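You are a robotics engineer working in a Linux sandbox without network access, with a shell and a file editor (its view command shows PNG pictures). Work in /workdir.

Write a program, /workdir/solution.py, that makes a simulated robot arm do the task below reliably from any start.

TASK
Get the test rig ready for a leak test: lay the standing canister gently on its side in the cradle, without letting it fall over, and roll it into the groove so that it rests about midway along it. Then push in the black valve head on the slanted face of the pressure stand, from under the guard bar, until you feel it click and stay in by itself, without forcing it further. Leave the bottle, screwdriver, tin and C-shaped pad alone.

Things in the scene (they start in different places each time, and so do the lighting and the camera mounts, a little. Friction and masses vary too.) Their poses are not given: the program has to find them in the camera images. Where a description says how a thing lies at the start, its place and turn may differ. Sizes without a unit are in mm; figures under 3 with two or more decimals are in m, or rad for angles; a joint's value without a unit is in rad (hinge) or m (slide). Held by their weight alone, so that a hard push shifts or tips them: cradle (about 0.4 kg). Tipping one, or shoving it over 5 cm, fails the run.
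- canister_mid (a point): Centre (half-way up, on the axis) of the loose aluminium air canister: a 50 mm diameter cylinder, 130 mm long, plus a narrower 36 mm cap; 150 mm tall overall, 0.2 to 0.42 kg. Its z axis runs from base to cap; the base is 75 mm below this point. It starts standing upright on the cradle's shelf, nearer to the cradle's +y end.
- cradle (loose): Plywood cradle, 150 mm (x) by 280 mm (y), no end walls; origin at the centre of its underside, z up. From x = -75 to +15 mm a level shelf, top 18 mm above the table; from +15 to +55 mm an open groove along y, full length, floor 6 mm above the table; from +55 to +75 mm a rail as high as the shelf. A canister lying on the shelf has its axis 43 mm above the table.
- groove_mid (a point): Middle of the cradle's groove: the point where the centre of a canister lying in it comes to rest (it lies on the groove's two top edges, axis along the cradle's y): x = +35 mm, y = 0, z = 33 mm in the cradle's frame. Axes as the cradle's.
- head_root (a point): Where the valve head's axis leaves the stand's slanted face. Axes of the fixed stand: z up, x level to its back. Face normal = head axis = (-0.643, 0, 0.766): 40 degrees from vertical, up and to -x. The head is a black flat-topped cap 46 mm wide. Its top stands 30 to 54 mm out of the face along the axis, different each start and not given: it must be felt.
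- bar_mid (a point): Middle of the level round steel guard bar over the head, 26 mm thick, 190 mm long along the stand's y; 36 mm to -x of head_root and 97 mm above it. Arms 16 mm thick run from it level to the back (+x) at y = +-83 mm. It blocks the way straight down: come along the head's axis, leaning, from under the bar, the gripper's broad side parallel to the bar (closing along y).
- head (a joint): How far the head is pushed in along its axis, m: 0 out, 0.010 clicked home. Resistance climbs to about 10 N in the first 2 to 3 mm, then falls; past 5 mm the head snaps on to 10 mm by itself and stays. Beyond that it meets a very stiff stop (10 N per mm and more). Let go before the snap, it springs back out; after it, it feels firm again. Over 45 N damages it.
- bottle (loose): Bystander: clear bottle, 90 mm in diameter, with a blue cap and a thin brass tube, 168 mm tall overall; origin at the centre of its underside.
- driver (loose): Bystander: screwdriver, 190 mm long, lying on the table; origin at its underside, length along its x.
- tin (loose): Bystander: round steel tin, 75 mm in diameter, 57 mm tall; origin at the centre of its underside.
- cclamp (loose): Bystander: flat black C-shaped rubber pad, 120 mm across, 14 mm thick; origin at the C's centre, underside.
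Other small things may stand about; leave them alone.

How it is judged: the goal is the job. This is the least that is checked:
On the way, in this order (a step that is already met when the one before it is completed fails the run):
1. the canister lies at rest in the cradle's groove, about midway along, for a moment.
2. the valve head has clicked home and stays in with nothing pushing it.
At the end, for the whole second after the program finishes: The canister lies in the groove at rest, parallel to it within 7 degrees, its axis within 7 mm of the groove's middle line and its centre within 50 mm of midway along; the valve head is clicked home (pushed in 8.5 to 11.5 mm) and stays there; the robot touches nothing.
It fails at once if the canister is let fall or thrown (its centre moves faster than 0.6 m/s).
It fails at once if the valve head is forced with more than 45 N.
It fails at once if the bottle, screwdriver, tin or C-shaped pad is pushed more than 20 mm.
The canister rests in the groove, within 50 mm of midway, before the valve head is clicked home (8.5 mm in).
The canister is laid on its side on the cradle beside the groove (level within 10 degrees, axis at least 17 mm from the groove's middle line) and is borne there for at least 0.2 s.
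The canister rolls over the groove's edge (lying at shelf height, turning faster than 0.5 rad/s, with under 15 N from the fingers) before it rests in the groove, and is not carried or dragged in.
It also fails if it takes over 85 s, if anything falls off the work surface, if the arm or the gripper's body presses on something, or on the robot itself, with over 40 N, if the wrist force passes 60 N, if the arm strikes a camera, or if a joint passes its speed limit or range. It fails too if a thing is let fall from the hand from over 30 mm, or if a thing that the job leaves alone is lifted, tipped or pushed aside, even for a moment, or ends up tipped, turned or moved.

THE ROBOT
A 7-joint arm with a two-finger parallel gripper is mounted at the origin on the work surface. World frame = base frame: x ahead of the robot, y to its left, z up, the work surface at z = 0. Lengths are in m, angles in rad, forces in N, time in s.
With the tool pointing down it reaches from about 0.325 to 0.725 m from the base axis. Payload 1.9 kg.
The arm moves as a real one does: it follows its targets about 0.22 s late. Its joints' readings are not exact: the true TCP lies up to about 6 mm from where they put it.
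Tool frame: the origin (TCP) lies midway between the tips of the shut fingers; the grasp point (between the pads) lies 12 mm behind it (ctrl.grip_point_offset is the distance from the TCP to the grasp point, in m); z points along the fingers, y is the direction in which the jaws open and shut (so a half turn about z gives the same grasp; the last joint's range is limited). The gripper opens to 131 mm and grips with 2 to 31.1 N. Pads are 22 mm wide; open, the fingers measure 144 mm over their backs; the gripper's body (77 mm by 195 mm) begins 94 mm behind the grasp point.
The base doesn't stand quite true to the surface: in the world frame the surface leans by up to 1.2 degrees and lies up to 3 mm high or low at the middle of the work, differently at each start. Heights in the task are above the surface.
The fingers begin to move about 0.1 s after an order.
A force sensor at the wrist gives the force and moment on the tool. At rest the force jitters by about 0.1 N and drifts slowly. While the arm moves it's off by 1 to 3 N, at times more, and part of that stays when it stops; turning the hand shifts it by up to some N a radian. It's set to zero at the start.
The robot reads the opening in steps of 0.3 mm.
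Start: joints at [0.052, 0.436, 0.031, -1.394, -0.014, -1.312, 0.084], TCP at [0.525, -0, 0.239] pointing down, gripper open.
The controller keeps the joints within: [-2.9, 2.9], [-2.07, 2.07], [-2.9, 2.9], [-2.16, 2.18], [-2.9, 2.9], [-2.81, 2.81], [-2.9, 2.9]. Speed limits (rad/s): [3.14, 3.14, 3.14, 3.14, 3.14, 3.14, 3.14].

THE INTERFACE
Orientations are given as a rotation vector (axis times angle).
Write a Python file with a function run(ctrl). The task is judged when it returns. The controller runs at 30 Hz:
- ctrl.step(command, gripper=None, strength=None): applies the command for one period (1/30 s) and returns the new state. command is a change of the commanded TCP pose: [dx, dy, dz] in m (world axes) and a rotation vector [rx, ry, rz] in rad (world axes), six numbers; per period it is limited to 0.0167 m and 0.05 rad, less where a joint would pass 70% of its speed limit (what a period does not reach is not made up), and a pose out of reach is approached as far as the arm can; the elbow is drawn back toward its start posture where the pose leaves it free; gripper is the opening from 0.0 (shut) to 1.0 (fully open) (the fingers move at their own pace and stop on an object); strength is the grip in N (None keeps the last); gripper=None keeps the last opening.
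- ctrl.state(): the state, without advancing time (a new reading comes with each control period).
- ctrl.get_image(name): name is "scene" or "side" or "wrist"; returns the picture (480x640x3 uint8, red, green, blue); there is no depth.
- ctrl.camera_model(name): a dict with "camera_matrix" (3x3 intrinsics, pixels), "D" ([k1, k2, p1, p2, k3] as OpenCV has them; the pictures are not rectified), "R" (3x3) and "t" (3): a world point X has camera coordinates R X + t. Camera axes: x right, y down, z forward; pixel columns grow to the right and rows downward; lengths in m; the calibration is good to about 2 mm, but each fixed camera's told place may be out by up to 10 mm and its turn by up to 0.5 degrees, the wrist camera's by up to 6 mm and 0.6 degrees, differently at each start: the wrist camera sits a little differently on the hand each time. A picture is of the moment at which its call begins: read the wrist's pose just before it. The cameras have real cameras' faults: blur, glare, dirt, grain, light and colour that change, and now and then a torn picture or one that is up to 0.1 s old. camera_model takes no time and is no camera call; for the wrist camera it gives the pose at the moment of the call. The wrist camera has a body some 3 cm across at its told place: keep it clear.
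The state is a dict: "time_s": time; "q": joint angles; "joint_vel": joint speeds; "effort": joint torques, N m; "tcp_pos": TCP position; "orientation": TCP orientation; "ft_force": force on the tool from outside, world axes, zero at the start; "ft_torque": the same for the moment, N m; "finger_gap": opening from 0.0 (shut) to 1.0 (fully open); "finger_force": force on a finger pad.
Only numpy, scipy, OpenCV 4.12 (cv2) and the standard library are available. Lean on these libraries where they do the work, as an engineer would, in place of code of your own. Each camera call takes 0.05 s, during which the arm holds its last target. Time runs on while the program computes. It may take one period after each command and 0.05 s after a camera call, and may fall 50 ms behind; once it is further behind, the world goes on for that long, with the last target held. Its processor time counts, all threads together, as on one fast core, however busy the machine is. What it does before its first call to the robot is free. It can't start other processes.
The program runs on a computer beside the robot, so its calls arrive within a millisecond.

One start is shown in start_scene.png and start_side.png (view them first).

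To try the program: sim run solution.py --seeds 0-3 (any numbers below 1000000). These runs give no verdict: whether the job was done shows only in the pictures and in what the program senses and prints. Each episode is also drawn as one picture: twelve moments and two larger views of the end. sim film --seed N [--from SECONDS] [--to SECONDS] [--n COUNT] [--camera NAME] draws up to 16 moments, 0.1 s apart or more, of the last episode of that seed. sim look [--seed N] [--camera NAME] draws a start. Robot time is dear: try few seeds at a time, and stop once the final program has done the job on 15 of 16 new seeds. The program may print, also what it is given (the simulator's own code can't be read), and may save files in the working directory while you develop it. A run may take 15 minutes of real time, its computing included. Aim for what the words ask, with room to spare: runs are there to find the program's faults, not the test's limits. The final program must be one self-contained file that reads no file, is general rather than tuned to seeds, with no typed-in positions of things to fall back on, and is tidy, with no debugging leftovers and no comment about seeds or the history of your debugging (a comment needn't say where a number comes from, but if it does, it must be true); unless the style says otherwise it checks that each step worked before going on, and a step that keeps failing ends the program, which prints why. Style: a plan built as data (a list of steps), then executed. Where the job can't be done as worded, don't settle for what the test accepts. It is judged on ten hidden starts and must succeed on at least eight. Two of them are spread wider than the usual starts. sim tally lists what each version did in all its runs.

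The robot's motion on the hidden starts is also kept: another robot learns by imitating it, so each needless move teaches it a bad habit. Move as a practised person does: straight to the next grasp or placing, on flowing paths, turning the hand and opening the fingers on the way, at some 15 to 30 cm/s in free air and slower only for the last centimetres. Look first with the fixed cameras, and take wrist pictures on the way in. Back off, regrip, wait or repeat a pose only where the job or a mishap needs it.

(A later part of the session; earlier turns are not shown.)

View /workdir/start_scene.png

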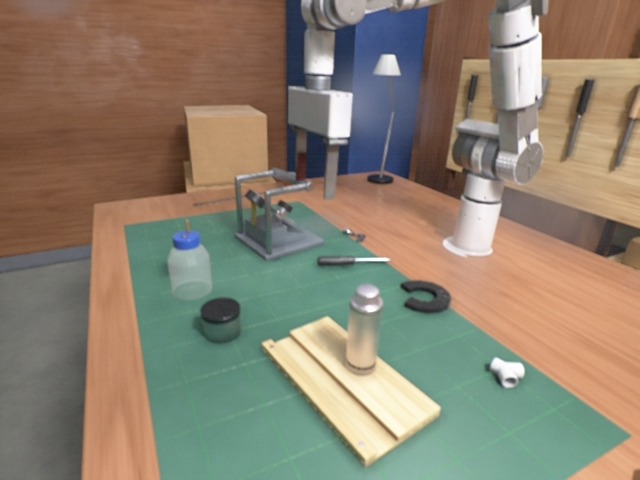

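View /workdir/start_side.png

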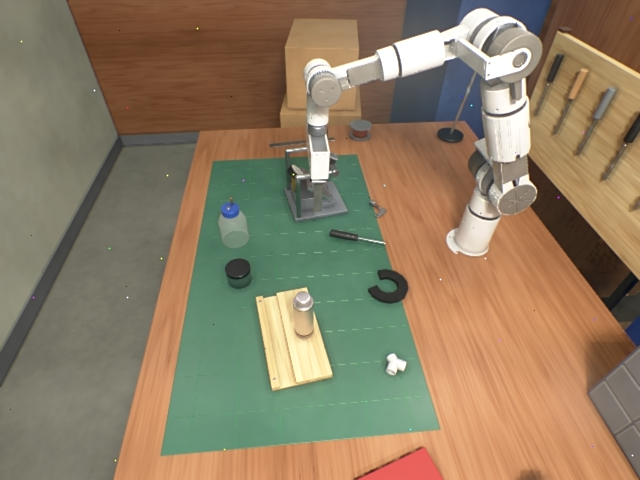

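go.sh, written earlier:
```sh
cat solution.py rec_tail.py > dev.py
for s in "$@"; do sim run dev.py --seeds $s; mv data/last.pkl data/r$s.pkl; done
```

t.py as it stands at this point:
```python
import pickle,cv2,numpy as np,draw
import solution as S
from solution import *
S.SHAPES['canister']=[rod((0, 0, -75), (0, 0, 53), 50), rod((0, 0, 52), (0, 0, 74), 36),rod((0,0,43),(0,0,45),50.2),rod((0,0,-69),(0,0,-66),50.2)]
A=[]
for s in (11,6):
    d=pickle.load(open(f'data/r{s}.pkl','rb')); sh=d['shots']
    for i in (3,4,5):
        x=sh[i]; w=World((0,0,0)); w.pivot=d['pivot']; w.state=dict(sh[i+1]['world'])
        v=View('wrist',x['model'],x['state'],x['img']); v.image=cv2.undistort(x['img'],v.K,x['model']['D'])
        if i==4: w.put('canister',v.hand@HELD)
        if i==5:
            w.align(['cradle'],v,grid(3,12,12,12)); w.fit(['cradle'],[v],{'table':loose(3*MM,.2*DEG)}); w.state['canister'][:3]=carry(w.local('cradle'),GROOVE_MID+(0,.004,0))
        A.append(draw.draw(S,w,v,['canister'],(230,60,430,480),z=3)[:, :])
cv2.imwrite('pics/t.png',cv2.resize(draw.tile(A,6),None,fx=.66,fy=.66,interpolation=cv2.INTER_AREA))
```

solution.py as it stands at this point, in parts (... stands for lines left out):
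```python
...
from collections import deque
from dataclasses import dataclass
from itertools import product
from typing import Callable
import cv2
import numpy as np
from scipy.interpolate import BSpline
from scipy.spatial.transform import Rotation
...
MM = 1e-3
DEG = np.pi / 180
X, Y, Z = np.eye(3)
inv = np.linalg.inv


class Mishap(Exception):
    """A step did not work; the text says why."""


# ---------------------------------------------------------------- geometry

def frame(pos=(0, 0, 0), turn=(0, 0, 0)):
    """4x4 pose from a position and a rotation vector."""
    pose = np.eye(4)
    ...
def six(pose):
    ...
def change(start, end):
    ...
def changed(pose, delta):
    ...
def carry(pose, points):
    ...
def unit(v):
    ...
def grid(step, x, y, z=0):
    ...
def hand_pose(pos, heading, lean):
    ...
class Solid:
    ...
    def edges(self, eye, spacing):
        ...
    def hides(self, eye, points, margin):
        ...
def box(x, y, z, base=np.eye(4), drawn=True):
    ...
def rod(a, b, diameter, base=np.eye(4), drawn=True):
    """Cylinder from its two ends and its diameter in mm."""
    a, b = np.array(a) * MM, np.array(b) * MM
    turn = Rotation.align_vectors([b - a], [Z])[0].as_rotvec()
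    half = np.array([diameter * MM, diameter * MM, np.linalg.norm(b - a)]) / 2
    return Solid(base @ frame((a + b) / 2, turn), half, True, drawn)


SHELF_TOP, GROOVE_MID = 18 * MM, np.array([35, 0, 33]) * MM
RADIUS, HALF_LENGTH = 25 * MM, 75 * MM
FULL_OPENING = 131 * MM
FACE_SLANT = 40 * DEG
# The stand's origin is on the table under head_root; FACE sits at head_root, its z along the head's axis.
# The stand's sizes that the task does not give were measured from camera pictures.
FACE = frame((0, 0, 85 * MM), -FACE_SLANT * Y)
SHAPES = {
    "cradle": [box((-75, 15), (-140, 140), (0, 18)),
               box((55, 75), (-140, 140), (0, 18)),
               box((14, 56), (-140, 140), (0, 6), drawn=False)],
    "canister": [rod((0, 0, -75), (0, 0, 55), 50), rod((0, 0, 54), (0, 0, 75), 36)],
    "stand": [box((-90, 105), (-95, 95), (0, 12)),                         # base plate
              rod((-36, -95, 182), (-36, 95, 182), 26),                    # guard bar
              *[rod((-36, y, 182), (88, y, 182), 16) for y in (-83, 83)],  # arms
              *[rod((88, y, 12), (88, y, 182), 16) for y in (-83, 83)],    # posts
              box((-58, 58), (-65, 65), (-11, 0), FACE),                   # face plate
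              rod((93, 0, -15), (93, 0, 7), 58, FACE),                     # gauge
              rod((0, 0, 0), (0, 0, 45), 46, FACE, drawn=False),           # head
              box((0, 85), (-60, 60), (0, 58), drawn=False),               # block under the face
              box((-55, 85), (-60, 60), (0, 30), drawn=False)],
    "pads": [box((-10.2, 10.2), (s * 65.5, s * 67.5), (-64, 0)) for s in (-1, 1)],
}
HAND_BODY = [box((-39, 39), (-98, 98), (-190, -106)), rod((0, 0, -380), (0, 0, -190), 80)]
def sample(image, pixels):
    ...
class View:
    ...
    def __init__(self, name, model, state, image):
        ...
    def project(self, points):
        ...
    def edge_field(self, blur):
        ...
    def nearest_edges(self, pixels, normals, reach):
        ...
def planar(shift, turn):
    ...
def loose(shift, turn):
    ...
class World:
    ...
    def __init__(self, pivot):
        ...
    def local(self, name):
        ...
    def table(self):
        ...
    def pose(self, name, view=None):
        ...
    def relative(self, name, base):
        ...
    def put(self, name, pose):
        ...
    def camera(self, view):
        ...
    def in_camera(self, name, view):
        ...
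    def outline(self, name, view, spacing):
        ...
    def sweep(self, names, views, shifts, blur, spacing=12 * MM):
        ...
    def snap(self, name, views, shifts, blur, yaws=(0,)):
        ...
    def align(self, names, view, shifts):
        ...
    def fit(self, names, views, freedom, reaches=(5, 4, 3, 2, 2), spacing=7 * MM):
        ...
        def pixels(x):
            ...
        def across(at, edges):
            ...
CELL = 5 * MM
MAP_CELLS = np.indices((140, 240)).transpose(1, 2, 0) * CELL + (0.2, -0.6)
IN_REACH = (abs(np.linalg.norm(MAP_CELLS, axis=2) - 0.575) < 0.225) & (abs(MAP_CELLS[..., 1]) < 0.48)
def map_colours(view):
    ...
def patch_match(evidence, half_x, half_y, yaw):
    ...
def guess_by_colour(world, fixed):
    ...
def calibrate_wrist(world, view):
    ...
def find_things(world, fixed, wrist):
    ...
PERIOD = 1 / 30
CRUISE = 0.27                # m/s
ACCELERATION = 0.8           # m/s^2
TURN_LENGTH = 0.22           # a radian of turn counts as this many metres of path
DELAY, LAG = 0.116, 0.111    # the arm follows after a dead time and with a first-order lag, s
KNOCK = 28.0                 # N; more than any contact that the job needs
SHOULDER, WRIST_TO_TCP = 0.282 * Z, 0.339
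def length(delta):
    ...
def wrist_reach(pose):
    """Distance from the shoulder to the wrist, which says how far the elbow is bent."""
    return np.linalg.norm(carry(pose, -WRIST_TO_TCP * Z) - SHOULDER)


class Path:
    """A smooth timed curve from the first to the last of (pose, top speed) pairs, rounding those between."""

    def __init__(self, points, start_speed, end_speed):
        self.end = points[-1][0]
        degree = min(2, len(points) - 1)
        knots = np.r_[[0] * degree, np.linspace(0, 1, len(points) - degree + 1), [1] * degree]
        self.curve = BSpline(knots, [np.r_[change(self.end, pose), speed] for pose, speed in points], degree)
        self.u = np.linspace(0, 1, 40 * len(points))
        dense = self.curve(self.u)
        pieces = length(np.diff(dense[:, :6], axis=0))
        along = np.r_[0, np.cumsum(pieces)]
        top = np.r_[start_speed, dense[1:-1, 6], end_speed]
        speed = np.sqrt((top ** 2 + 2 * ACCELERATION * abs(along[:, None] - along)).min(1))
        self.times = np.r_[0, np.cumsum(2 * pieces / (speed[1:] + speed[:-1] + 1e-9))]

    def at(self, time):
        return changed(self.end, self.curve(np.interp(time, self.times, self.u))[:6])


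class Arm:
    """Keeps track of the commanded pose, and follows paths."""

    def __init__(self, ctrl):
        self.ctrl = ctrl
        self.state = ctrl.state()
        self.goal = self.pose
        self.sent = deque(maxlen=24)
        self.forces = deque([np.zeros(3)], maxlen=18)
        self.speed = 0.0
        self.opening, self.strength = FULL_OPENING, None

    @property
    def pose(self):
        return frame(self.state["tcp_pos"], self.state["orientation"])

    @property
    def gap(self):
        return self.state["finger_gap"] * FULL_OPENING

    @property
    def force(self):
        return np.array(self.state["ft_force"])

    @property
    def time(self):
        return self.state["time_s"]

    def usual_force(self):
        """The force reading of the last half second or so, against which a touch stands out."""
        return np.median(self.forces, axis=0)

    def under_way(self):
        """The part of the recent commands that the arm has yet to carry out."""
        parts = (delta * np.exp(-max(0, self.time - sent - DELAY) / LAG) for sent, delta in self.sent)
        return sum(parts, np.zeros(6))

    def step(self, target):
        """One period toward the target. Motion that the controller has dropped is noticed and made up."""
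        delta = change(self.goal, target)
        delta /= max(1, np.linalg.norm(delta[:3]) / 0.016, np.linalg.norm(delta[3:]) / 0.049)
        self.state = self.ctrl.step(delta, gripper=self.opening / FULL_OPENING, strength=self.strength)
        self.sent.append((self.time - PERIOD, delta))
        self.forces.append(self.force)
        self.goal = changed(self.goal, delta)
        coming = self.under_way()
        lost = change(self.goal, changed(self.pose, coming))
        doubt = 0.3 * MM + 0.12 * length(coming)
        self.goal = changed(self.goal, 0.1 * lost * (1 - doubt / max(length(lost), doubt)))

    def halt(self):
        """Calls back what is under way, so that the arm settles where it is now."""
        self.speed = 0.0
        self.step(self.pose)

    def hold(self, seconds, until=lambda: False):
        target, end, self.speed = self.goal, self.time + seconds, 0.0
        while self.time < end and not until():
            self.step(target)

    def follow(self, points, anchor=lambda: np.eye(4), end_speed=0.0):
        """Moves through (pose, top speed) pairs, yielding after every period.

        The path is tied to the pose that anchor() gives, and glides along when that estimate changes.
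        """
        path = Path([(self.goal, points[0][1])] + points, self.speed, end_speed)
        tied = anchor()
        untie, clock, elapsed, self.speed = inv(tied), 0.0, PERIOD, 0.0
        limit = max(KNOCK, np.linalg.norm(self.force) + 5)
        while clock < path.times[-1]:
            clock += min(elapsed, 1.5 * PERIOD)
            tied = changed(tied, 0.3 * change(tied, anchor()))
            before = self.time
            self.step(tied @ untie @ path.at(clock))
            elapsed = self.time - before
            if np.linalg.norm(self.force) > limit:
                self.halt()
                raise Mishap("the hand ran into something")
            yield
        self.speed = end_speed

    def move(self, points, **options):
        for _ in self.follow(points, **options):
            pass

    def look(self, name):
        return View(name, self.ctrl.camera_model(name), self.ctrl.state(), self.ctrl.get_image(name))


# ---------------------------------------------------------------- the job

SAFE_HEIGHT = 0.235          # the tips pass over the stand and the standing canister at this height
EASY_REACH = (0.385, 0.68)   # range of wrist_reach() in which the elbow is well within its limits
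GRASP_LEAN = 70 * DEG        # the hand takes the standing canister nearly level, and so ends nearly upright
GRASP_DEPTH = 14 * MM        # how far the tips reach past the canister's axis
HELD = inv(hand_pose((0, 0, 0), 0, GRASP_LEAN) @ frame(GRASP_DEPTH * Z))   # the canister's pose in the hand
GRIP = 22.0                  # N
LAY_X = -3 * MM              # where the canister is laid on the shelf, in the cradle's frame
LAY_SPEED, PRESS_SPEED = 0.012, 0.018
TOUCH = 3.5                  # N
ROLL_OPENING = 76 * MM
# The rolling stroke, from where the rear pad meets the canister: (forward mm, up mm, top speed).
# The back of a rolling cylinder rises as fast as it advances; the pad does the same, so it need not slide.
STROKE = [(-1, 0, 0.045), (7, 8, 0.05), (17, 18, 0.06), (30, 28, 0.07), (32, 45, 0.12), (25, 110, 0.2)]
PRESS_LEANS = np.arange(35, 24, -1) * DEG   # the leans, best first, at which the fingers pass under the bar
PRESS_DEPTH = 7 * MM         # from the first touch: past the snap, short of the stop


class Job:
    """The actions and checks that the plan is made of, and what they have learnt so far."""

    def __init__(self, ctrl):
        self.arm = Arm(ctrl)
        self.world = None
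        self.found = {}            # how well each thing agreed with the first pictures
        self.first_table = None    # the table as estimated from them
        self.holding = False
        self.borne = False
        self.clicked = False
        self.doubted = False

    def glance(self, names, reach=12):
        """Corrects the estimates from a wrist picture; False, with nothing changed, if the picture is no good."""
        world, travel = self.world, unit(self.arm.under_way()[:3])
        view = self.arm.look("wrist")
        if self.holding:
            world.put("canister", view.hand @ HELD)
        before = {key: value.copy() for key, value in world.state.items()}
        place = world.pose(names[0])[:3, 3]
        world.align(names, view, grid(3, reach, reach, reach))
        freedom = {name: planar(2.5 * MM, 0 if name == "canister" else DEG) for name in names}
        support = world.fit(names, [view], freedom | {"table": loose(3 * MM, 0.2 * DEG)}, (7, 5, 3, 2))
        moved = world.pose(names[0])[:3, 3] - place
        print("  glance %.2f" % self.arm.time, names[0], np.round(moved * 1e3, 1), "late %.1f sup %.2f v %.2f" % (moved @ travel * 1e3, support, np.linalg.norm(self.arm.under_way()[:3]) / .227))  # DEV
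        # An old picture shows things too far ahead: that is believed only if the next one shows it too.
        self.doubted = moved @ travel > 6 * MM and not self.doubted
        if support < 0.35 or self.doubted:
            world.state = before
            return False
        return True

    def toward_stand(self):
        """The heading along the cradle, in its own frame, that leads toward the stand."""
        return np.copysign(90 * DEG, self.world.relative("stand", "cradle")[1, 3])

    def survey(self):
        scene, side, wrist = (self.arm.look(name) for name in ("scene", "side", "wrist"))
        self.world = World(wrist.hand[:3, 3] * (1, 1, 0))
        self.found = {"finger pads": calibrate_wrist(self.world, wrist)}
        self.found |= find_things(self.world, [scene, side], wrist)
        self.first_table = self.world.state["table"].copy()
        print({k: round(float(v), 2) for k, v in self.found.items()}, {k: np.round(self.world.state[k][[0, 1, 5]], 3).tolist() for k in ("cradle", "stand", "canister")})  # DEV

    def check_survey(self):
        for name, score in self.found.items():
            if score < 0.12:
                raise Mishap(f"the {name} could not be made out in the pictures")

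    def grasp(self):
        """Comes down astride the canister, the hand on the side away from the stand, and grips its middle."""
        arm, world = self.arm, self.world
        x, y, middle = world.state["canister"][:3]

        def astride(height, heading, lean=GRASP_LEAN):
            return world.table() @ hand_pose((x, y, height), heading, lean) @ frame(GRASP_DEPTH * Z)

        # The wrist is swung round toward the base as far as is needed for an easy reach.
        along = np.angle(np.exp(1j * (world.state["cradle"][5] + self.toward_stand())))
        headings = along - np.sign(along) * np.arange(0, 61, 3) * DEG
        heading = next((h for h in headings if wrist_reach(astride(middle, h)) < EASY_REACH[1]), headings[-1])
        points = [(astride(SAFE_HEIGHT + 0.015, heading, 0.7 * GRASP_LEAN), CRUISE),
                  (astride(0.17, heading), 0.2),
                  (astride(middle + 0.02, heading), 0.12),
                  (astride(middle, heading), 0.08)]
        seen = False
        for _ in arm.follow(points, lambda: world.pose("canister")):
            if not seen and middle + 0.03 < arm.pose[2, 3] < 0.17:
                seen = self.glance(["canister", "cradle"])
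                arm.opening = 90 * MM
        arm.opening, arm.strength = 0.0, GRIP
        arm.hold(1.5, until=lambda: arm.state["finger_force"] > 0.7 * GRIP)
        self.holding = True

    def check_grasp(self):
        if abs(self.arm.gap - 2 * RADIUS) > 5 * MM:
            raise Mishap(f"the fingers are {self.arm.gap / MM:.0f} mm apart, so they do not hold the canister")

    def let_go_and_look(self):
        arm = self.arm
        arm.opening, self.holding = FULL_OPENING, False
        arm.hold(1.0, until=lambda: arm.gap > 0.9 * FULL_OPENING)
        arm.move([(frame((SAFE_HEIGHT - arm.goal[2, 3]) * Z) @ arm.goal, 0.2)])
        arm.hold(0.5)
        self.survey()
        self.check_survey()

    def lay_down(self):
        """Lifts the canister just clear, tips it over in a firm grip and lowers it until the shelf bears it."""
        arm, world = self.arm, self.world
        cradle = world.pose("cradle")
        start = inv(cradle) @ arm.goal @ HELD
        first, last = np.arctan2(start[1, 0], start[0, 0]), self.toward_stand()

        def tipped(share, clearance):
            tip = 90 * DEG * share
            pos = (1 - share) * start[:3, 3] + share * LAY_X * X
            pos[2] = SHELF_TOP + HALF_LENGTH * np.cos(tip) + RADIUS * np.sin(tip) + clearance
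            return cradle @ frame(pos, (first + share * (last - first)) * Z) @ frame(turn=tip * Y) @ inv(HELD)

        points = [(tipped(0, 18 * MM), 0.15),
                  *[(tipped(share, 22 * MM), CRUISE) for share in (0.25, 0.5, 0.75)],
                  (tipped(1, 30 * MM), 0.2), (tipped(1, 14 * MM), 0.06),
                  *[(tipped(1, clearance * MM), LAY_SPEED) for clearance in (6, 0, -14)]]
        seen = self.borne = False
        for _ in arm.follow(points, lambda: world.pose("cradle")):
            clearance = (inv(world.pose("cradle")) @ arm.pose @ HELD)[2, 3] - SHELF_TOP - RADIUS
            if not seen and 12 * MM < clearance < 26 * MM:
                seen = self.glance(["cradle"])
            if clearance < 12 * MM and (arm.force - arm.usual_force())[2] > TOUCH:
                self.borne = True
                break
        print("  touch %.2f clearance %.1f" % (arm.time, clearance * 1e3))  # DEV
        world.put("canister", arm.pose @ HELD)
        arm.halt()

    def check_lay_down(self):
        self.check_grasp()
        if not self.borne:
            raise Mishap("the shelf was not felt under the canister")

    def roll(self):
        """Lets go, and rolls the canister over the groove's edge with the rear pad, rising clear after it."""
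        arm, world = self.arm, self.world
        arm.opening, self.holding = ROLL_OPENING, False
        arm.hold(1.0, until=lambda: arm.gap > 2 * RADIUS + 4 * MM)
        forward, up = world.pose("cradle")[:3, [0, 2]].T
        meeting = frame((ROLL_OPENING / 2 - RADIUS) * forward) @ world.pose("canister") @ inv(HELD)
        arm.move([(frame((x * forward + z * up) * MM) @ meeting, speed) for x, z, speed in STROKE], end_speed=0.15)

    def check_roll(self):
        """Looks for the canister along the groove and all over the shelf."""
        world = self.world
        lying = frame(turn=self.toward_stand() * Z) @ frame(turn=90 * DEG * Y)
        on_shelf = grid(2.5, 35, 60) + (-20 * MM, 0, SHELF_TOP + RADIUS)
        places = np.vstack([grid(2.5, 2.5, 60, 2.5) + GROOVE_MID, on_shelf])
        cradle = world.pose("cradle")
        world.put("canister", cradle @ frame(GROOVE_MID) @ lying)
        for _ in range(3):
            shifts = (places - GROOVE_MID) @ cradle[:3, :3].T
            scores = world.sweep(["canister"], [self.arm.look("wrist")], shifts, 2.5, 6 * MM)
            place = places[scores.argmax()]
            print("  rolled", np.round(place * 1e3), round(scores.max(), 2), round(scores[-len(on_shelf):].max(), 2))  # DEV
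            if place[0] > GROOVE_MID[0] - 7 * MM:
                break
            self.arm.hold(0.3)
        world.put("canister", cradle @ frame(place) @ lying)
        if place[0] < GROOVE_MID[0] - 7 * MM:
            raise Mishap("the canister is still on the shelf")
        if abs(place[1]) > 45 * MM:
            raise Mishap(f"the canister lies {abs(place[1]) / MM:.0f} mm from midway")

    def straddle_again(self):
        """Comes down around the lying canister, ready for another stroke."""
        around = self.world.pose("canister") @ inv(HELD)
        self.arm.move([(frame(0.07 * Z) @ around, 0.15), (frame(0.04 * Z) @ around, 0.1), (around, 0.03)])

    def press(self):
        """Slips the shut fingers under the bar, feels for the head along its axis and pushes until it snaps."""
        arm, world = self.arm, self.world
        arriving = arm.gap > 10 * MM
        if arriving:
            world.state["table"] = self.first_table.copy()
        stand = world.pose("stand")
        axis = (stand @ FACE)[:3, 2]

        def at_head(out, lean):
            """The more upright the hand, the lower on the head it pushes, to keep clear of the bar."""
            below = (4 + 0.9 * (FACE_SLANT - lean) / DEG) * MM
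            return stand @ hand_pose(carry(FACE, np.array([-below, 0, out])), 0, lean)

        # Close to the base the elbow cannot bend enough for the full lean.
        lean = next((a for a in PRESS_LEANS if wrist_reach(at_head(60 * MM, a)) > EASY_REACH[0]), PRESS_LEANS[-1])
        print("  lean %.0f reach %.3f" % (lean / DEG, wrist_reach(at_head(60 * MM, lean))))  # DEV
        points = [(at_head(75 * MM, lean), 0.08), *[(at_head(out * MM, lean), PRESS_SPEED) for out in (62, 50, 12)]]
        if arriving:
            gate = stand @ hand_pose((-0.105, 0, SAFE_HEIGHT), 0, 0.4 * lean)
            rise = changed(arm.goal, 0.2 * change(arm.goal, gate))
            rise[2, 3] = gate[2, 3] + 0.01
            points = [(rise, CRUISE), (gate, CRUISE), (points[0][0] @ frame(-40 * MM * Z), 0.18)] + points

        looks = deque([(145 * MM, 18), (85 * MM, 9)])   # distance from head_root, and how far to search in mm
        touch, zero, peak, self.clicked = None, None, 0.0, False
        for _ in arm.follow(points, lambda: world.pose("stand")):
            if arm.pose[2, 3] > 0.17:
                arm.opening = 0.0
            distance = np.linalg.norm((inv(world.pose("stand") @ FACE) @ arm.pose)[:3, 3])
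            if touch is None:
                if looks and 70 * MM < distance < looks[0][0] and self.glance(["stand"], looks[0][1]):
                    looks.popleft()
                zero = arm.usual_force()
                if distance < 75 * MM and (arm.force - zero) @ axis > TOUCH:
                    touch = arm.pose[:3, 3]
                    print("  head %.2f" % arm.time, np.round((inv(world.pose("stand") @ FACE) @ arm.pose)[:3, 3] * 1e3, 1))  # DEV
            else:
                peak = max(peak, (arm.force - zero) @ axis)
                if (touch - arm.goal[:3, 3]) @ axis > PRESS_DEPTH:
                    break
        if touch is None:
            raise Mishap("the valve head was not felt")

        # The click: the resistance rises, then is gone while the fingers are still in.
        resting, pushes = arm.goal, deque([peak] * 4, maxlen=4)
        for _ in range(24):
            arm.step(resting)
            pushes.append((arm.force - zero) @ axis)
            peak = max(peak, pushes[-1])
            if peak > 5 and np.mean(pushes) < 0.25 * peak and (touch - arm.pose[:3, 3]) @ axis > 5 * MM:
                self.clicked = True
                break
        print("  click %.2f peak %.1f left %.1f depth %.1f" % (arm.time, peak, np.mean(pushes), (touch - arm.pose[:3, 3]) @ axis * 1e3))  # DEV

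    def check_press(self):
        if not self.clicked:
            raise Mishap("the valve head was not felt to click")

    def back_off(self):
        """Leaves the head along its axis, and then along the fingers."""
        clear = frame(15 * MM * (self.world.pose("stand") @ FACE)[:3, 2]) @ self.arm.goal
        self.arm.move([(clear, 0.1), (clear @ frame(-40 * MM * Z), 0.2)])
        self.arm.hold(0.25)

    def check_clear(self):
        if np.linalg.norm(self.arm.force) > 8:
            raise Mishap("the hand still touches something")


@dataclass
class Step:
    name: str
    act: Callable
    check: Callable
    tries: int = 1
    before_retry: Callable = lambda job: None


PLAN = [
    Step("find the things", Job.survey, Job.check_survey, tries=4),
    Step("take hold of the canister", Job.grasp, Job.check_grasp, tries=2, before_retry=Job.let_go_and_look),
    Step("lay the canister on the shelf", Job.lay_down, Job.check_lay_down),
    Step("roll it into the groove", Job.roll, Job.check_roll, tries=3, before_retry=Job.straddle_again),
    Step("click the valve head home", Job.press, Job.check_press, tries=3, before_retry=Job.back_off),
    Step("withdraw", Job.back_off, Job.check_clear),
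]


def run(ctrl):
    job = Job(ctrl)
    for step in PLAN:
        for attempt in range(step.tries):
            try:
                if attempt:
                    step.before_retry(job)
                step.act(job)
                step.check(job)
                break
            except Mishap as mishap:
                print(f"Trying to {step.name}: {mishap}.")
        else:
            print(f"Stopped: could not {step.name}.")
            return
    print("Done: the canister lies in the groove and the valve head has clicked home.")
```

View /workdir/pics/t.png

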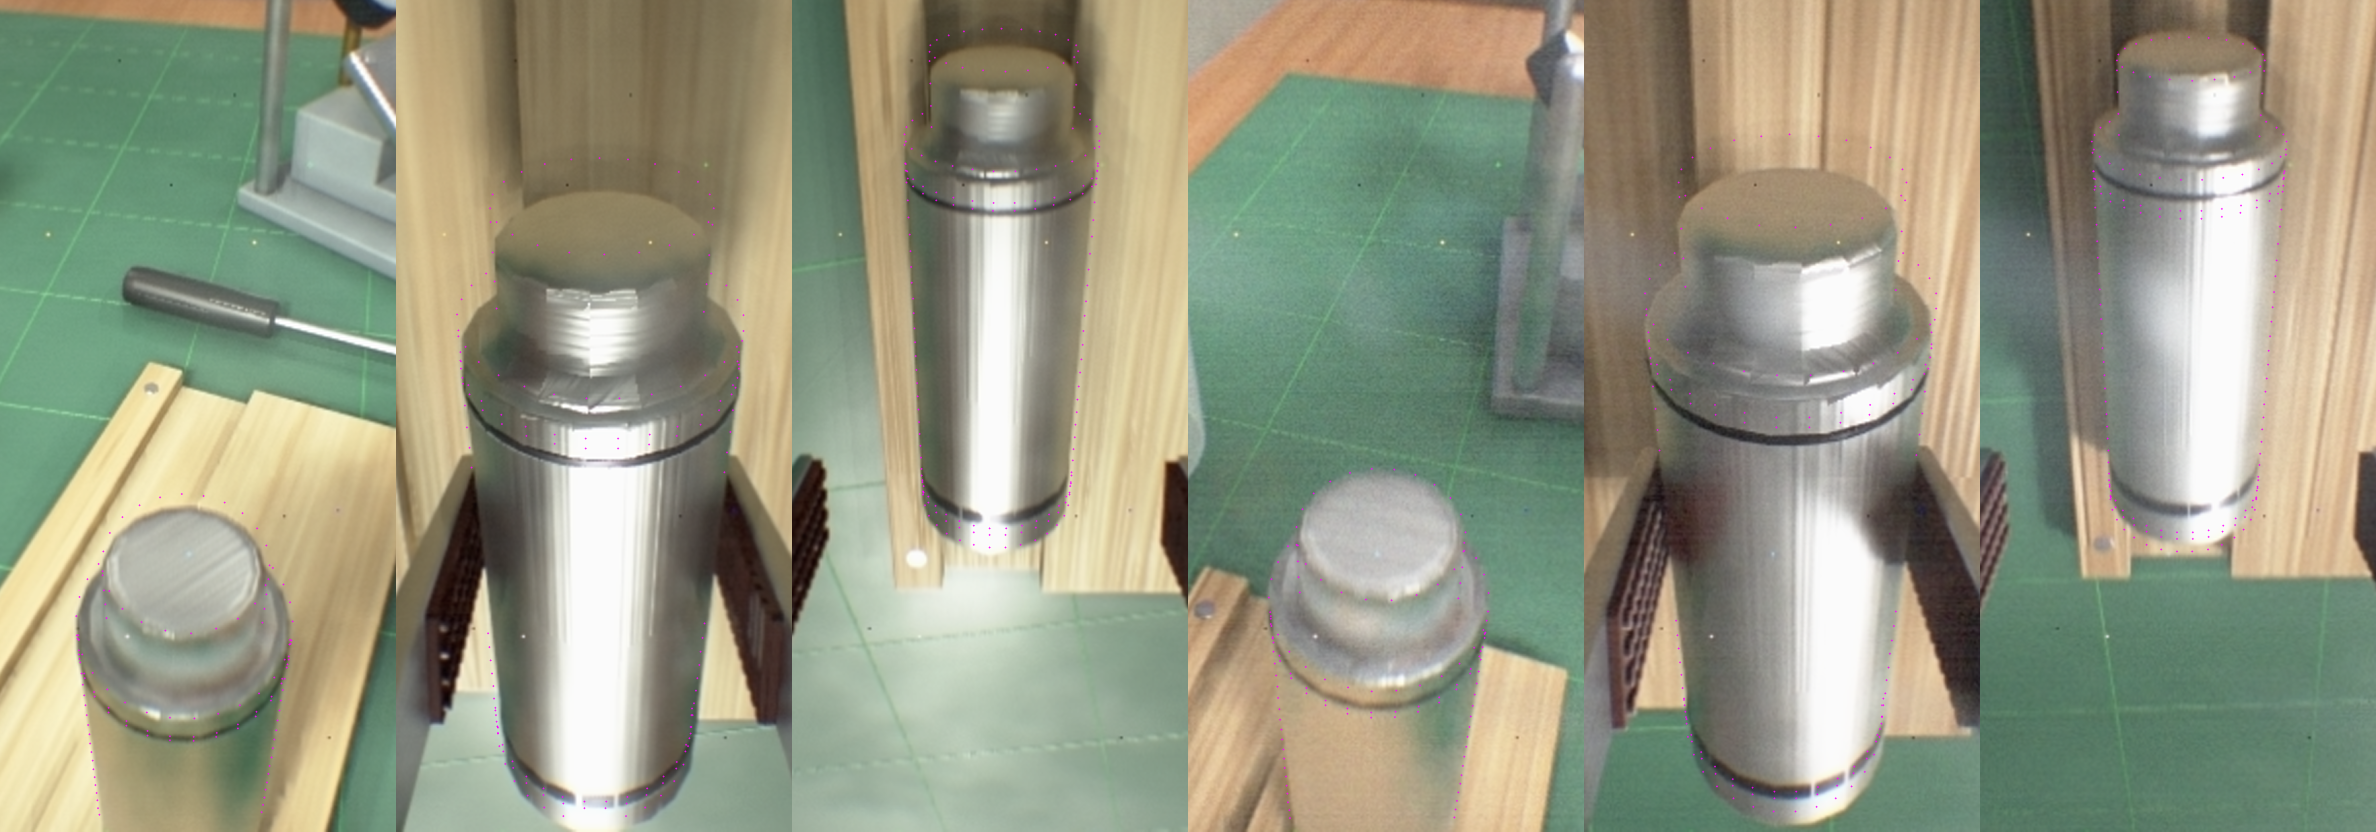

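```bash
cd /workdir; cat > t.py <<'E'
import pickle,cv2,numpy as np,copy
import solution as S
from solution import *
def mk(top=53,cap=74,capd=35,b1=44,w1=1,b2=-63,w2=1.5,bot=-74):
    S.SHAPES['canister']=[rod((0, 0, bot), (0, 0, top), 50), rod((0, 0, top-1), (0, 0, cap), capd),rod((0,0,b1-w1),(0,0,b1+w1),50.2),rod((0,0,b2-w2),(0,0,b2+w2),50.2)]
mk();D=[]
for s in (11,6,2):
    d=pickle.load(open(f'data/r{s}.pkl','rb')); sh=d['shots']
    for i in (3,4,5):
        x=sh[i]; w=World((0,0,0)); w.pivot=d['pivot']; w.state=copy.deepcopy(sh[i+1]['world'])
        v=View('wrist',x['model'],x['state'],x['img'])
        if i==4: w.put('canister',v.hand@HELD)
        if i==5: w.state['canister'][:3]=carry(w.local('cradle'),GROOVE_MID)
        w.snap('canister',[v],grid(1.5,6,12,6 if i>3 else 0),1.5)
        w.fit(['canister'],[v],{'canister':loose(3*MM,.5*DEG)},spacing=3*MM)
        if i==4: print(np.round(six(inv(v.hand@HELD)@w.pose('canister'))*[1e3,1e3,1e3,57,57,57],1))
        D.append((w,copy.deepcopy(w.state),v))
P=dict(top=53,cap=74,capd=35,b1=44,w1=1,b2=-63,w2=1.5,bot=-74)
def ev(P):
    mk(**P);o=0
    for w,st,v in D:
        w.state=copy.deepcopy(st); w.fit(['canister'],[v],{'canister':loose(3*MM,.5*DEG)},(3,2,2),3*MM); o+=w.sweep(['canister'],[v],np.zeros((1,3)),.8,3*MM)[0]
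    return o/len(D)
for it in range(2):
  for k in P:
    ds=np.arange(-3,4)*(.25 if k[0]=='w' else .7); sc=[ev(P|{k:P[k]+d}) for d in ds]; P[k]+=ds[np.argmax(sc)]; print(k,round(P[k],1),np.round(sc,3))
E
OMP_NUM_THREADS=1 python3 t.py
```

```text
[ 0.5 -0.8 -4.6 -0.4  0.   0.1]
[ 0.9 -0.3 -6.4 -0.3 -0.1  0. ]
[ 1.9 -0.7 -8.  -0.7 -0.   0.1]
top 54.4 [0.404 0.411 0.415 0.418 0.419 0.42  0.413]
cap 73.3 [0.423 0.425 0.425 0.42  0.41  0.402 0.396]
capd 34.3 [0.418 0.423 0.426 0.425 0.422 0.415 0.409]
b1 44.7 [0.394 0.402 0.417 0.426 0.43  0.428 0.43 ]
w1 0.2 [0.437 0.436 0.434 0.43  0.428 0.423 0.415]
b2 -61.6 [0.429 0.431 0.435 0.437 0.437 0.438 0.437]
w2 0.8 [0.441 0.44  0.438 0.438 0.437 0.437 0.437]
bot -74.7 [0.44  0.442 0.442 0.441 0.439 0.436 0.433]
top 53.7 [0.442 0.444 0.446 0.442 0.435 0.429 0.426]
cap 72.6 [0.435 0.442 0.446 0.446 0.436 0.427 0.42 ]
capd 35.0 [0.434 0.439 0.444 0.446 0.446 0.444 0.439]
b1 44.0 [0.418 0.442 0.456 0.446 0.45  0.45  0.451]
Traceback (most recent call last):
  File "/workdir/t.py", line 26, in <module>
    ds=np.arange(-3,4)*(.25 if k[0]=='w' else .7); sc=[ev(P|{k:P[k]+d}) for d in ds]; P[k]+=ds[np.argmax(sc)]; print(k,round(P[k],1),np.round(sc,3))
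                                                       ~~^^^^^^^^^^^^^^
  File "/workdir/t.py", line 20, in ev
    mk(**P);o=0
    ~~^^^^^
  File "/workdir/t.py", line 5, in mk
    S.SHAPES['canister']=[rod((0, 0, bot), (0, 0, top), 50), rod((0, 0, top-1), (0, 0, cap), capd),rod((0,0,b1-w1),(0,0,b1+w1),50.2),rod((0,0,b2-w2),(0,0,b2+w2),50.2)]
                                                                                                   ~~~^^^^^^^^^^^^^^^^^^^^^^^^^^^^^^
  File "/workdir/solution.py", line 133, in rod
    turn = Rotation.align_vectors([b - a], [Z])[0].as_rotvec()
           ~~~~~~~~~~~~~~~~~~~~~~^^^^^^^^^^^^^^
  File "scipy/spatial/transform/_rotation.pyx", line 3560, in scipy.spatial.transform._rotation.Rotation.align_vectors
ValueError: Cannot align zero length primary vectors
```

```bash
cd /workdir; python3 - <<'E'
s=open('solution.py').read()
s=s.replace('''    "canister": [rod((0, 0, -75), (0, 0, 55), 50), rod((0, 0, 54), (0, 0, 75), 36)],
''','''    "canister": [rod((0, 0, -75), (0, 0, 54), 50),                         # body
                 rod((0, 0, 53), (0, 0, 73), 35),                          # cap, within its rounded edge
                 rod((0, 0, 43.5), (0, 0, 44.5), 50.2),                    # dark bands
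                 rod((0, 0, -63), (0, 0, -61), 50.2)],
''').replace("# The stand's sizes that the task does not give","# Sizes that the task does not give")
a=s.index("    def check_roll(self):");b=s.index("    def check_press(self):")
s=s[:a]+'''    def find_lying_canister(self):
        """Its place in the cradle's frame: the best match along the groove and all over the shelf."""
        world, view = self.world, self.arm.look("wrist")
        lying = frame(turn=self.toward_stand() * Z) @ frame(turn=90 * DEG * Y)
        world.put("canister", world.pose("cradle") @ frame(GROOVE_MID) @ lying)
        world.align(["cradle"], view, grid(3, 9, 9, 15))
        world.fit(["cradle"], [view], {"table": loose(3 * MM, 0.2 * DEG)})
        cradle = world.pose("cradle")
        places = np.vstack([grid(2, 2, 70) + GROOVE_MID, grid(2, 36, 60) + (-20 * MM, 0, SHELF_TOP + RADIUS)])
        scores = world.sweep(["canister"], [view], (places - GROOVE_MID) @ cradle[:3, :3].T, 2.5, 6 * MM)
        place = places[scores.argmax()]
        print("  rolled", np.round(place * 1e3), scores[places[:, 0] > .03].max().round(2), scores[places[:, 0] < .03].max().round(2))  # DEV
        world.put("canister", cradle @ frame(place) @ lying)
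        return place

    def check_roll(self):
        for _ in range(3):
            x, y, _ = self.find_lying_canister() - GROOVE_MID
            if abs(x) < 7 * MM and abs(y) < 45 * MM:
                self.world.state["table"] = self.first_table.copy()
                return
            self.arm.hold(0.4)
        if abs(x) < 7 * MM:
            raise Mishap(f"the canister lies {abs(y) / MM:.0f} mm from midway", final=True)
        raise Mishap("the canister is still on the shelf")

    def straddle_again(self):
        """Comes down around the lying canister, ready for another stroke."""
        around = self.world.pose("canister") @ inv(HELD)
        self.arm.move([(frame(0.07 * Z) @ around, 0.15), (frame(0.04 * Z) @ around, 0.1), (around, 0.03)])

    def head_axis(self):
        return (self.world.pose("stand") @ FACE)[:3, 2]

    def from_head_root(self):
        return np.linalg.norm((inv(self.world.pose("stand") @ FACE) @ self.arm.pose)[:3, 3])

    def at_head(self, out, lean):
        """The hand out mm along the head's axis: the more upright, the lower on the head, to clear the bar."""
        below = 4 + 0.9 * (FACE_SLANT - lean) / DEG
        return self.world.pose("stand") @ hand_pose(carry(FACE, np.array([-below, 0, out]) * MM), 0, lean)

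    def before_bar(self):
        return self.world.pose("stand") @ hand_pose((-0.105, 0, SAFE_HEIGHT), 0, 0.4 * self.lean)

    def approach(self):
        """Crosses to the front of the guard bar and slips the shut fingers under it."""
        arm = self.arm
        # Close to the base the elbow cannot bend enough for the full lean.
        self.lean = next((a for a in PRESS_LEANS if wrist_reach(self.at_head(60, a)) > EASY_REACH[0]), PRESS_LEANS[-1])
        print("  lean %.0f reach %.3f" % (self.lean / DEG, wrist_reach(self.at_head(60, self.lean))))  # DEV
        gate, under = self.before_bar(), self.at_head(77, self.lean)
        rise = changed(arm.goal, 0.2 * change(arm.goal, gate))
        rise[2, 3] = gate[2, 3] + 0.01
        points = [(rise, CRUISE), (gate, CRUISE), (under @ frame(-40 * MM * Z), 0.18), (under, 0.08),
                  (self.at_head(70, self.lean), 0.05)]
        self.seen = False
        for _ in arm.follow(points, lambda: self.world.pose("stand"), end_speed=0.05):
            if arm.pose[2, 3] > 0.17:
                arm.opening = 0.0
            if not self.seen and self.from_head_root() < 120 * MM:
                arm.halt()
                break
            if not self.seen and self.from_head_root() < 155 * MM:
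                self.seen = self.glance(["stand"], 18)

    def check_approach(self):
        if not self.seen:
            raise Mishap("the wrist camera did not show the stand where it was expected")

    def look_at_stand_again(self):
        arm = self.arm
        arm.move([(arm.goal @ frame(-60 * MM * Z), 0.15), (self.before_bar(), 0.15)])
        arm.hold(0.5)
        self.glance(["stand"], 30)

    def press(self):
        """Feels for the head along its axis and pushes it just past the snap."""
        arm, axis = self.arm, self.head_axis()
        points = [(self.at_head(66, self.lean), 0.05),
                  *[(self.at_head(out, self.lean), PRESS_SPEED) for out in (62, 52, 12)]]
        seen, touch, peak, self.clicked = False, None, 0.0, False
        for _ in arm.follow(points, lambda: self.world.pose("stand")):
            if touch is not None:
                peak = max(peak, (arm.force - zero) @ axis)
                if (touch - arm.goal[:3, 3]) @ axis > PRESS_DEPTH:
                    break
                continue
            if not seen and 70 * MM < self.from_head_root() < 82 * MM:
                seen = self.glance(["stand"], 9)
            zero = arm.usual_force()
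            if self.from_head_root() < 72 * MM and (arm.force - zero) @ axis > TOUCH:
                touch = arm.pose[:3, 3]
                print("  head %.2f" % arm.time, np.round((inv(self.world.pose("stand") @ FACE) @ arm.pose)[:3, 3] * 1e3, 1))  # DEV
        if touch is None:
            raise Mishap("the valve head was not felt")

        # The click: the resistance rises, and then is gone although the fingers are still in.
        resting, pushes = arm.goal, deque([peak] * 4, maxlen=4)
        for _ in range(24):
            arm.step(resting)
            pushes.append((arm.force - zero) @ axis)
            peak = max(peak, pushes[-1])
            if peak > 5 and np.mean(pushes) < 0.25 * peak and (touch - arm.pose[:3, 3]) @ axis > 5 * MM:
                self.clicked = True
                break
        print("  click %.2f peak %.1f left %.1f depth %.1f" % (arm.time, peak, np.mean(pushes), (touch - arm.pose[:3, 3]) @ axis * 1e3))  # DEV

'''+s[b:]
s=s.replace('''(self.world.pose("stand") @ FACE)[:3, 2]) @ self.arm.goal''','''self.head_axis()) @ self.arm.goal''')
s=s.replace('''    Step("click the''','''    Step("reach under the guard bar", Job.approach, Job.check_approach, tries=2, before_retry=Job.look_at_stand_again),
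    Step("click the''')
s=s.replace('''    """A step did not work; the text says why."""
''','''    """A step did not work; the text says why. A final one cannot be mended by trying again."""

    def __init__(self, text, final=False):
        super().__init__(text)
        self.final = final
''')
a=s.index("def run(ctrl):")
s=s[:a]+'''def carry_out(step, job):
    """Tries a step until its check passes; False if it keeps failing."""
    for attempt in range(step.tries):
        try:
            if attempt:
                step.before_retry(job)
            step.act(job)
            step.check(job)
            return True
        except Mishap as mishap:
            print(f"Trying to {step.name}: {mishap}.")
            if mishap.final:
                break
    return False


def run(ctrl):
    job = Job(ctrl)
    for step in PLAN:
        if not carry_out(step, job):
            print(f"Stopped: could not {step.name}.")
            return
    print("Done: the canister lies in the groove and the valve head has clicked home.")
'''
s=s.replace('''        self.holding = False
        self.borne = False
        self.clicked = False
        self.doubted = False
''','''        self.lean = None           # of the hand at the valve head
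        self.doubted = False       # the last wrist picture was put aside as old
        self.holding = self.borne = self.seen = self.clicked = False
''')
open('solution.py','w').write(s)
E
cat > emu.py <<'E'
"""Offline kinematic dry run of the plan over wide layouts (no simulator): joint ranges, lost motion, clearances."""
import numpy as np,sys,io,contextlib
import solution as S, arm as K
from solution import *
from multiprocessing import Pool
class Ctrl:
    def __init__(s): s.qc=K.Q0.copy(); s.q=K.Q0.copy(); s.h=[s.q]*4; s.t=0; s.g=1.; s.gc=1.; s.job=None; s.Q=[]; s.T=[]; s.G=[]; s.lost=0; s.F=np.zeros(3); s.home=False
    def state(s):
        p,R,_,_=K.fk(s.q); return dict(time_s=s.t,q=s.q,tcp_pos=p,orientation=Rotation.from_matrix(R).as_rotvec(),ft_force=s.F,finger_gap=s.g,finger_force=22*(s.g<=50/131+.001 and s.gc==0))
    def step(s,c,gripper=None,strength=None):
        p,R,_,_=K.fk(s.qc); p=p+c[:3]; R=Rotation.from_rotvec(c[3:]).as_matrix()@R; q=s.qc.copy()
        for i in range(12):
            e,J=K.err(q,p,R); Ji=J.T@np.linalg.inv(J@J.T+1e-4*np.eye(6)); dq=Ji@e
            if i==0: dq+=(np.eye(7)-np.linalg.pinv(J)@J)@(K.Q0-q)*.03
            at=((q+dq<K.LO)|(q+dq>K.HI))
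            if at.any():
                d0=np.where(at,np.clip(q+dq,K.LO,K.HI)-q,0); J2=J*~at; dq=d0+J2.T@np.linalg.solve(J2@J2.T+1e-3*np.eye(6),e-J@d0)
            q=np.clip(q+dq,K.LO,K.HI)
        d=q-s.qc; s.qc=s.qc+d/max(1,abs(d).max()/(.7*3.14/30)); s.lost+=np.linalg.norm(K.err(s.qc,p,R)[0][:3])
        s.h=s.h[1:]+[s.qc]; s.q=s.q+.26*((s.h[0]+s.h[1])/2-s.q); s.t+=1/30; s.gc=gripper
        st=s.state(); T=frame(st['tcp_pos'],st['orientation']); w=s.job.world
        s.g+=np.clip(gripper-s.g,-.054,.054)
        if s.job.lean is None: s.g=max(s.g,50/131)
        s.F=np.zeros(3)
        if s.job.holding and abs((T@HELD)[2,2])<.2: s.F=Z*max(0,.043-(T@HELD)[2,3])*5000
        if s.job.lean is not None:
            L=inv(w.pose('stand')@FACE)@T; d=s.top-carry(L,np.array([.011,0,0]))[2]
            if np.linalg.norm(L[:2,3])<.03 and d>0:
                s.home|=d>.005; s.F=s.job.head_axis()*(0 if s.home else 9*np.sin(np.pi*d/.005))
        s.Q.append(s.q);s.T.append(T);s.G.append(s.g); return s.state()
def dist(P,sol,T):
    p=carry(inv(T@sol.pose),P)
    d=np.c_[np.hypot(p[:,0],p[:,1])-sol.half[0],abs(p[:,2])-sol.half[2]] if sol.is_round else abs(p)-sol.half
    return (np.linalg.norm(np.maximum(d,0),axis=1)+np.minimum(d.max(1),0)).min()
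ST=np.vstack([carry(so.pose,(np.random.default_rng(0).uniform(-1,1,(60,3))*[0,0,1])*so.half) for so in SHAPES['stand'][1:6]]);RAD=np.repeat([so.half[0] for so in SHAPES['stand'][1:6]],60)
def one(k):
    r=np.random.default_rng(k); sg=r.choice([-1,1])
    while 1:
        cr=np.array([r.uniform(.42,.70),sg*r.uniform(.08,.33),0,0,0,r.uniform(-25,25)*DEG]); y=-sg*r.uniform(.08,.34); x=r.uniform(.38,.68)
        st=np.array([x,y,0,0,0,np.arctan2(y,x)+r.uniform(-50,50)*DEG])
        C,Sd=frame(cr[:3],cr[3:]),frame(st[:3],st[3:]); edge=np.array([[a,b,.005] for a in np.linspace(-.075,.075,7) for b in(-.14,.14)])
        if .45<np.hypot(x,y)<.73 and np.hypot(*cr[:2])<.72 and dist(carry(C,edge),SHAPES['stand'][0],Sd)>.03 and abs((inv(C)@Sd)[1,3])>.25: break
    can=carry(C,np.array([r.uniform(-.048,-.015),r.uniform(-.11,.11),.093]))
    c=Ctrl(); c.top=r.choice([.03,.054]); job=Job(c); c.job=job; w=job.world=World((.5,0,0)); w.state.update(cradle=cr,stand=st,canister=np.r_[can,0,0,0]); job.first_table=np.zeros(6)
    job.glance=lambda *a:True; job.find_lying_canister=lambda:GROOVE_MID
    with contextlib.redirect_stdout(io.StringIO()) as o: ok=all(carry_out(s,job) for s in PLAN[1:])
    Q=np.array(c.Q); cl=[9,9,9]
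    for T,g in list(zip(c.T,c.G))[::2]:
        parts=[[box((-12,12),(s*g*65.5,s*(g*65.5+11)),(-106,0)) for s in(-1,1)],HAND_BODY,[box((62,92),(-17,17),(-195,-160))]]
        for i,p in enumerate(parts): cl[i]=min(cl[i],*[dist(carry(Sd,ST[RAD==rr]),so,T)-rr for so in p for rr in (.013,.008)])
    return k,ok,c.t,c.lost,np.minimum(Q-K.LO,K.HI-Q).min(0),abs(np.diff(Q,axis=0)).max()*30,cl,cr[[0,1,5]],st[[0,1,5]],[l for l in o.getvalue().split('\n') if 'Try' in l]
if __name__=='__main__':
    np.set_printoptions(precision=2,suppress=True,linewidth=220)
    R=Pool(4).map(one,range(int(sys.argv[1])))
    for r in R:
        if not r[1] or r[3]>.006 or min(r[6])<.005 or np.delete(r[4],3).min()<.1 or r[9]: print(r[0],r[1],'%.1f lost %.0f'%(r[2],r[3]*1e3),r[4],'%.1f'%r[5],np.array(r[6])*1e3,r[7],r[8],r[9])
    print(np.mean([r[1] for r in R]),np.min([r[4] for r in R],0),np.min([r[6] for r in R],0)*1e3,np.median([r[6] for r in R],0)*1e3)
E
OMP_NUM_THREADS=1 python3 emu.py 160
```

```text
multiprocessing.pool.RemoteTraceback: 
"""
Traceback (most recent call last):
  File "/workdir/emu.py", line 50, in one
    for i,p in enumerate(parts): cl[i]=min(cl[i],*[dist(carry(Sd,ST[RAD==rr]),so,T)-rr for so in p for rr in (.013,.008)])
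                                                   ~~~~^^^^^^^^^^^^^^^^^^^^^^^^^^^^
  File "/workdir/emu.py", line 34, in dist
    return (np.linalg.norm(np.maximum(d,0),axis=1)+np.minimum(d.max(1),0)).min()
           ~~~~~~~~~~~~~~~~~~~~~~~~~~~~~~~~~~~~~~~~~~~~~~~~~~~~~~~~~~~~~~~~~~~^^
ValueError: zero-size array to reduction operation minimum which has no identity
"""

The above exception was the direct cause of the following exception:

Traceback (most recent call last):
  File "/workdir/emu.py", line 54, in <module>
    R=Pool(4).map(one,range(int(sys.argv[1])))
ValueError: zero-size array to reduction operation minimum which has no identity
```

```bash
cd /workdir; sed -i 's/ST\[RAD==rr\]/ST[abs(RAD-rr)<1e-4]/' emu.py; OMP_NUM_THREADS=1 python3 emu.py 160
```

```text
57 True 12.8 lost 27 [1.36 0.94 1.92 0.   2.16 1.32 0.8 ] 2.1 [12.26 33.76 90.8 ] [ 0.55 -0.29 -0.14] [0.43 0.18 0.28] []
63 True 12.5 lost 29 [1.31 0.92 1.8  0.   2.21 1.32 0.91] 2.1 [11.88 33.77 90.85] [ 0.7  -0.13  0.  ] [0.43 0.13 0.07] []
94 True 13.6 lost 7 [1.71 0.93 2.28 0.   2.14 1.25 0.87] 1.8 [ 6.78 10.73 70.42] [ 0.64 -0.26 -0.4 ] [0.46 0.17 0.46] []
107 True 12.7 lost 37 [1.19 0.92 1.81 0.   2.2  1.3  0.83] 2.2 [12.03 34.11 91.2 ] [ 0.55 -0.21  0.2 ] [0.4  0.21 0.33] []
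119 True 12.7 lost 15 [1.59 0.94 2.23 0.   2.17 1.36 0.84] 2.0 [12.82 34.14 91.05] [ 0.62 -0.28 -0.31] [0.39 0.28 0.73] []
149 True 13.5 lost 17 [1.79 0.93 2.19 0.   2.16 1.02 0.69] 2.0 [ 6.73 10.79 70.49] [ 0.49 -0.14  0.21] [0.44 0.2  0.41] []
154 True 12.1 lost 6 [1.85 0.99 2.22 0.   2.17 1.41 0.79] 1.7 [12.9  34.04 90.88] [ 0.6  -0.13 -0.26] [0.4  0.32 0.71] []
1.0 [1.19 0.56 1.8  0.   1.7  0.89 0.21] [ 6.73 10.26 32.55] [13.07 33.86 90.44]
```

```bash
cd /workdir; bash go.sh 20 21 22 23 24 25 2>&1 | grep -v "^1 run\|printed"
```

```text
seed 20: ran (16.08 s, 0.68 s of it while the program computed)
  peaks (forces smoothed over 0.04 s; joint_speed as a share of its limit): {'wrist_N': 7.89, 'joint_speed': 0.56}
    {'finger pads': 0.52, 'stand': 0.3, 'cradle': 0.25, 'canister': 0.25} {'cradle': [0.588, -0.177, 0.018], 'stand': [0.601, 0.134, 0.197], 'canister': [0.555, -0.191, 0.016]}
      glance 3.00 canister [ 2.9  3.3 -5.2] late 5.2 sup 0.81 v 0.15
      glance 5.62 cradle [-0.  -3.7  3.3] late -3.0 sup 1.00 v 0.07
      touch 6.70 clearance -0.8
      rolled [35. -6. 33.] 0.33 0.16
      lean 35 reach 0.392
      glance 10.72 stand [-0.3 -0.3 -4. ] late 3.6 sup 0.75 v 0.13
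      glance 11.37 stand [-0.   0.8  0. ] late 0.0 sup 0.64 v 0.06
      head 13.48 [-9.1 -0.  29.5]
      click 13.82 peak 8.5 left 0.4 depth 6.3
    Done: the canister lies in the groove and the valve head has clicked home.
seed 20 drawn, picture: /workdir/pics/film_22_20.png
seed 21: ran (15.38 s, 0.63 s of it while the program computed)
  peaks (forces smoothed over 0.04 s; joint_speed as a share of its limit): {'wrist_N': 7.94, 'joint_speed': 0.54}
    {'finger pads': 0.5, 'stand': 0.25, 'cradle': 0.34, 'canister': 0.27} {'cradle': [0.576, 0.185, -0.161], 'stand': [0.472, -0.146, -0.387], 'canister': [0.556, 0.25, -0.163]}
      glance 2.88 canister [ 4.4  4.8 -7.5] late 7.5 sup 0.52 v 0.15
      glance 2.97 canister [ 5.2  3.8 -6.8] late 6.8 sup 0.49 v 0.12
      glance 5.72 cradle [-2.4  0.1 -1. ] late 0.9 sup 0.88 v 0.07
      touch 6.47 clearance 3.0
      rolled [37.  2. 33.] 0.27 0.13
      lean 25 reach 0.339
      glance 10.58 stand [ 0.2  6.4 -1. ] late -0.9 sup 0.48 v 0.14
      glance 11.27 stand [-0.4 -0.4 -1.3] late 1.0 sup 0.50 v 0.05
      head 12.82 [-17.8  -0.5  39.1]
      click 13.12 peak 8.7 left 1.0 depth 5.6
    Done: the canister lies in the groove and the valve head has clicked home.
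seed 21 drawn, picture: /workdir/pics/film_23_21.png
seed 22: ran (15.13 s, 0.63 s of it while the program computed)
  peaks (forces smoothed over 0.04 s; joint_speed as a share of its limit): {'wrist_N': 7.91, 'joint_speed': 0.53}
    {'finger pads': 0.67, 'stand': 0.32, 'cradle': 0.42, 'canister': 0.35} {'cradle': [0.625, -0.118, 0.072], 'stand': [0.595, 0.247, 0.64], 'canister': [0.589, -0.031, 0.071]}
      glance 2.85 canister [ 1.5  7.3 -3.9] late 3.9 sup 0.85 v 0.15
      glance 5.57 cradle [-2.9 -3.   2.2] late -1.3 sup 0.99 v 0.07
      touch 6.75 clearance -1.5
      rolled [35.  4. 33.] 0.32 0.14
      lean 35 reach 0.436
      glance 10.67 stand [ 1.4  0.9 -4.7] late 4.9 sup 0.62 v 0.13
      glance 11.32 stand [0.3 1.4 0.3] late 0.4 sup 0.65 v 0.06
      head 12.53 [-9.4 -0.1 45.8]
      click 12.87 peak 8.0 left 0.1 depth 6.5
    Done: the canister lies in the groove and the valve head has clicked home.
seed 22 drawn, picture: /workdir/pics/film_24_22.png
seed 23: ran (15.64 s, 0.68 s of it while the program computed)
  peaks (forces smoothed over 0.04 s; joint_speed as a share of its limit): {'wrist_N': 7.95, 'joint_speed': 0.56}
    {'finger pads': 0.5, 'stand': 0.34, 'cradle': 0.44, 'canister': 0.3} {'cradle': [0.495, 0.133, -0.151], 'stand': [0.61, -0.2, -0.011], 'canister': [0.468, 0.177, -0.151]}
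      glance 3.09 canister [5.3 7.5 0.1] late -0.3 sup 0.76 v 0.15
      glance 5.78 cradle [-0.8  6.1  0.7] late -0.7 sup 0.72 v 0.06
      touch 6.76 clearance -1.6
      rolled [35. 12. 33.] 0.26 0.1
      lean 35 reach 0.441
      glance 11.01 stand [-3.   5.6 -0.8] late -1.4 sup 0.70 v 0.13
      glance 11.62 stand [ 0.2  1.4 -0.3] late 0.4 sup 0.70 v 0.06
      head 13.04 [-9.1 -0.1 42.7]
      click 13.38 peak 8.6 left 1.4 depth 6.1
    Done: the canister lies in the groove and the valve head has clicked home.
seed 23 drawn, picture: /workdir/pics/film_25_23.png
seed 24: ran (16.47 s, 0.71 s of it while the program computed)
  peaks (forces smoothed over 0.04 s; joint_speed as a share of its limit): {'wrist_N': 7.97, 'joint_speed': 0.56}
    {'finger pads': 0.71, 'stand': 0.35, 'cradle': 0.28, 'canister': 0.28} {'cradle': [0.608, -0.276, 0.016], 'stand': [0.462, 0.276, -0.31], 'canister': [0.573, -0.206, 0.016]}
      glance 2.92 canister [ 0.3  4.4 -3.4] late 3.4 sup 0.75 v 0.15
      glance 5.71 cradle [-2.5 -0.6 -1.4] late 1.4 sup 0.94 v 0.07
      touch 6.72 clearance 0.6
      rolled [35.  0. 33.] 0.25 0.14
      lean 35 reach 0.427
      glance 11.81 stand [ 4.1  1.8 -0.8] late 2.0 sup 0.66 v 0.12
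      glance 12.53 stand [ 0.5 -0.2  0.1] late 0.2 sup 0.60 v 0.05
      head 13.88 [-8.9 -0.3 43.2]
      click 14.21 peak 9.0 left 0.6 depth 6.2
    Done: the canister lies in the groove and the valve head has clicked home.
seed 24 drawn, picture: /workdir/pics/film_26_24.png
seed 25: ran (16.24 s, 0.62 s of it while the program computed)
  peaks (forces smoothed over 0.04 s; joint_speed as a share of its limit): {'wrist_N': 8.39, 'joint_speed': 0.57}
    {'finger pads': 0.77, 'stand': 0.29, 'cradle': 0.4, 'canister': 0.31} {'cradle': [0.419, 0.09, -0.045], 'stand': [0.517, -0.323, 0.366], 'canister': [0.382, 0.18, -0.046]}
      glance 3.14 canister [ 3.5  0.5 -0.7] late 0.6 sup 0.79 v 0.15
      glance 5.83 cradle [-3.8  6.  -3.8] late 3.0 sup 1.00 v 0.06
      touch 6.81 clearance -1.5
      rolled [35.  4. 33.] 0.31 0.15
      lean 35 reach 0.530
      glance 11.43 stand [-2.   4.7 -8.3] late 6.3 sup 0.72 v 0.12
      glance 11.51 stand [-1.7  4.9 -8. ] late 6.7 sup 0.74 v 0.09
      glance 12.12 stand [0.8 0.3 0.4] late 0.2 sup 0.72 v 0.06
      head 13.64 [-8.8  0.1 41.3]
      click 13.97 peak 8.5 left 1.4 depth 6.8
    Done: the canister lies in the groove and the valve head has clicked home.
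seed 25 drawn, picture: /workdir/pics/film_27_25.png
```

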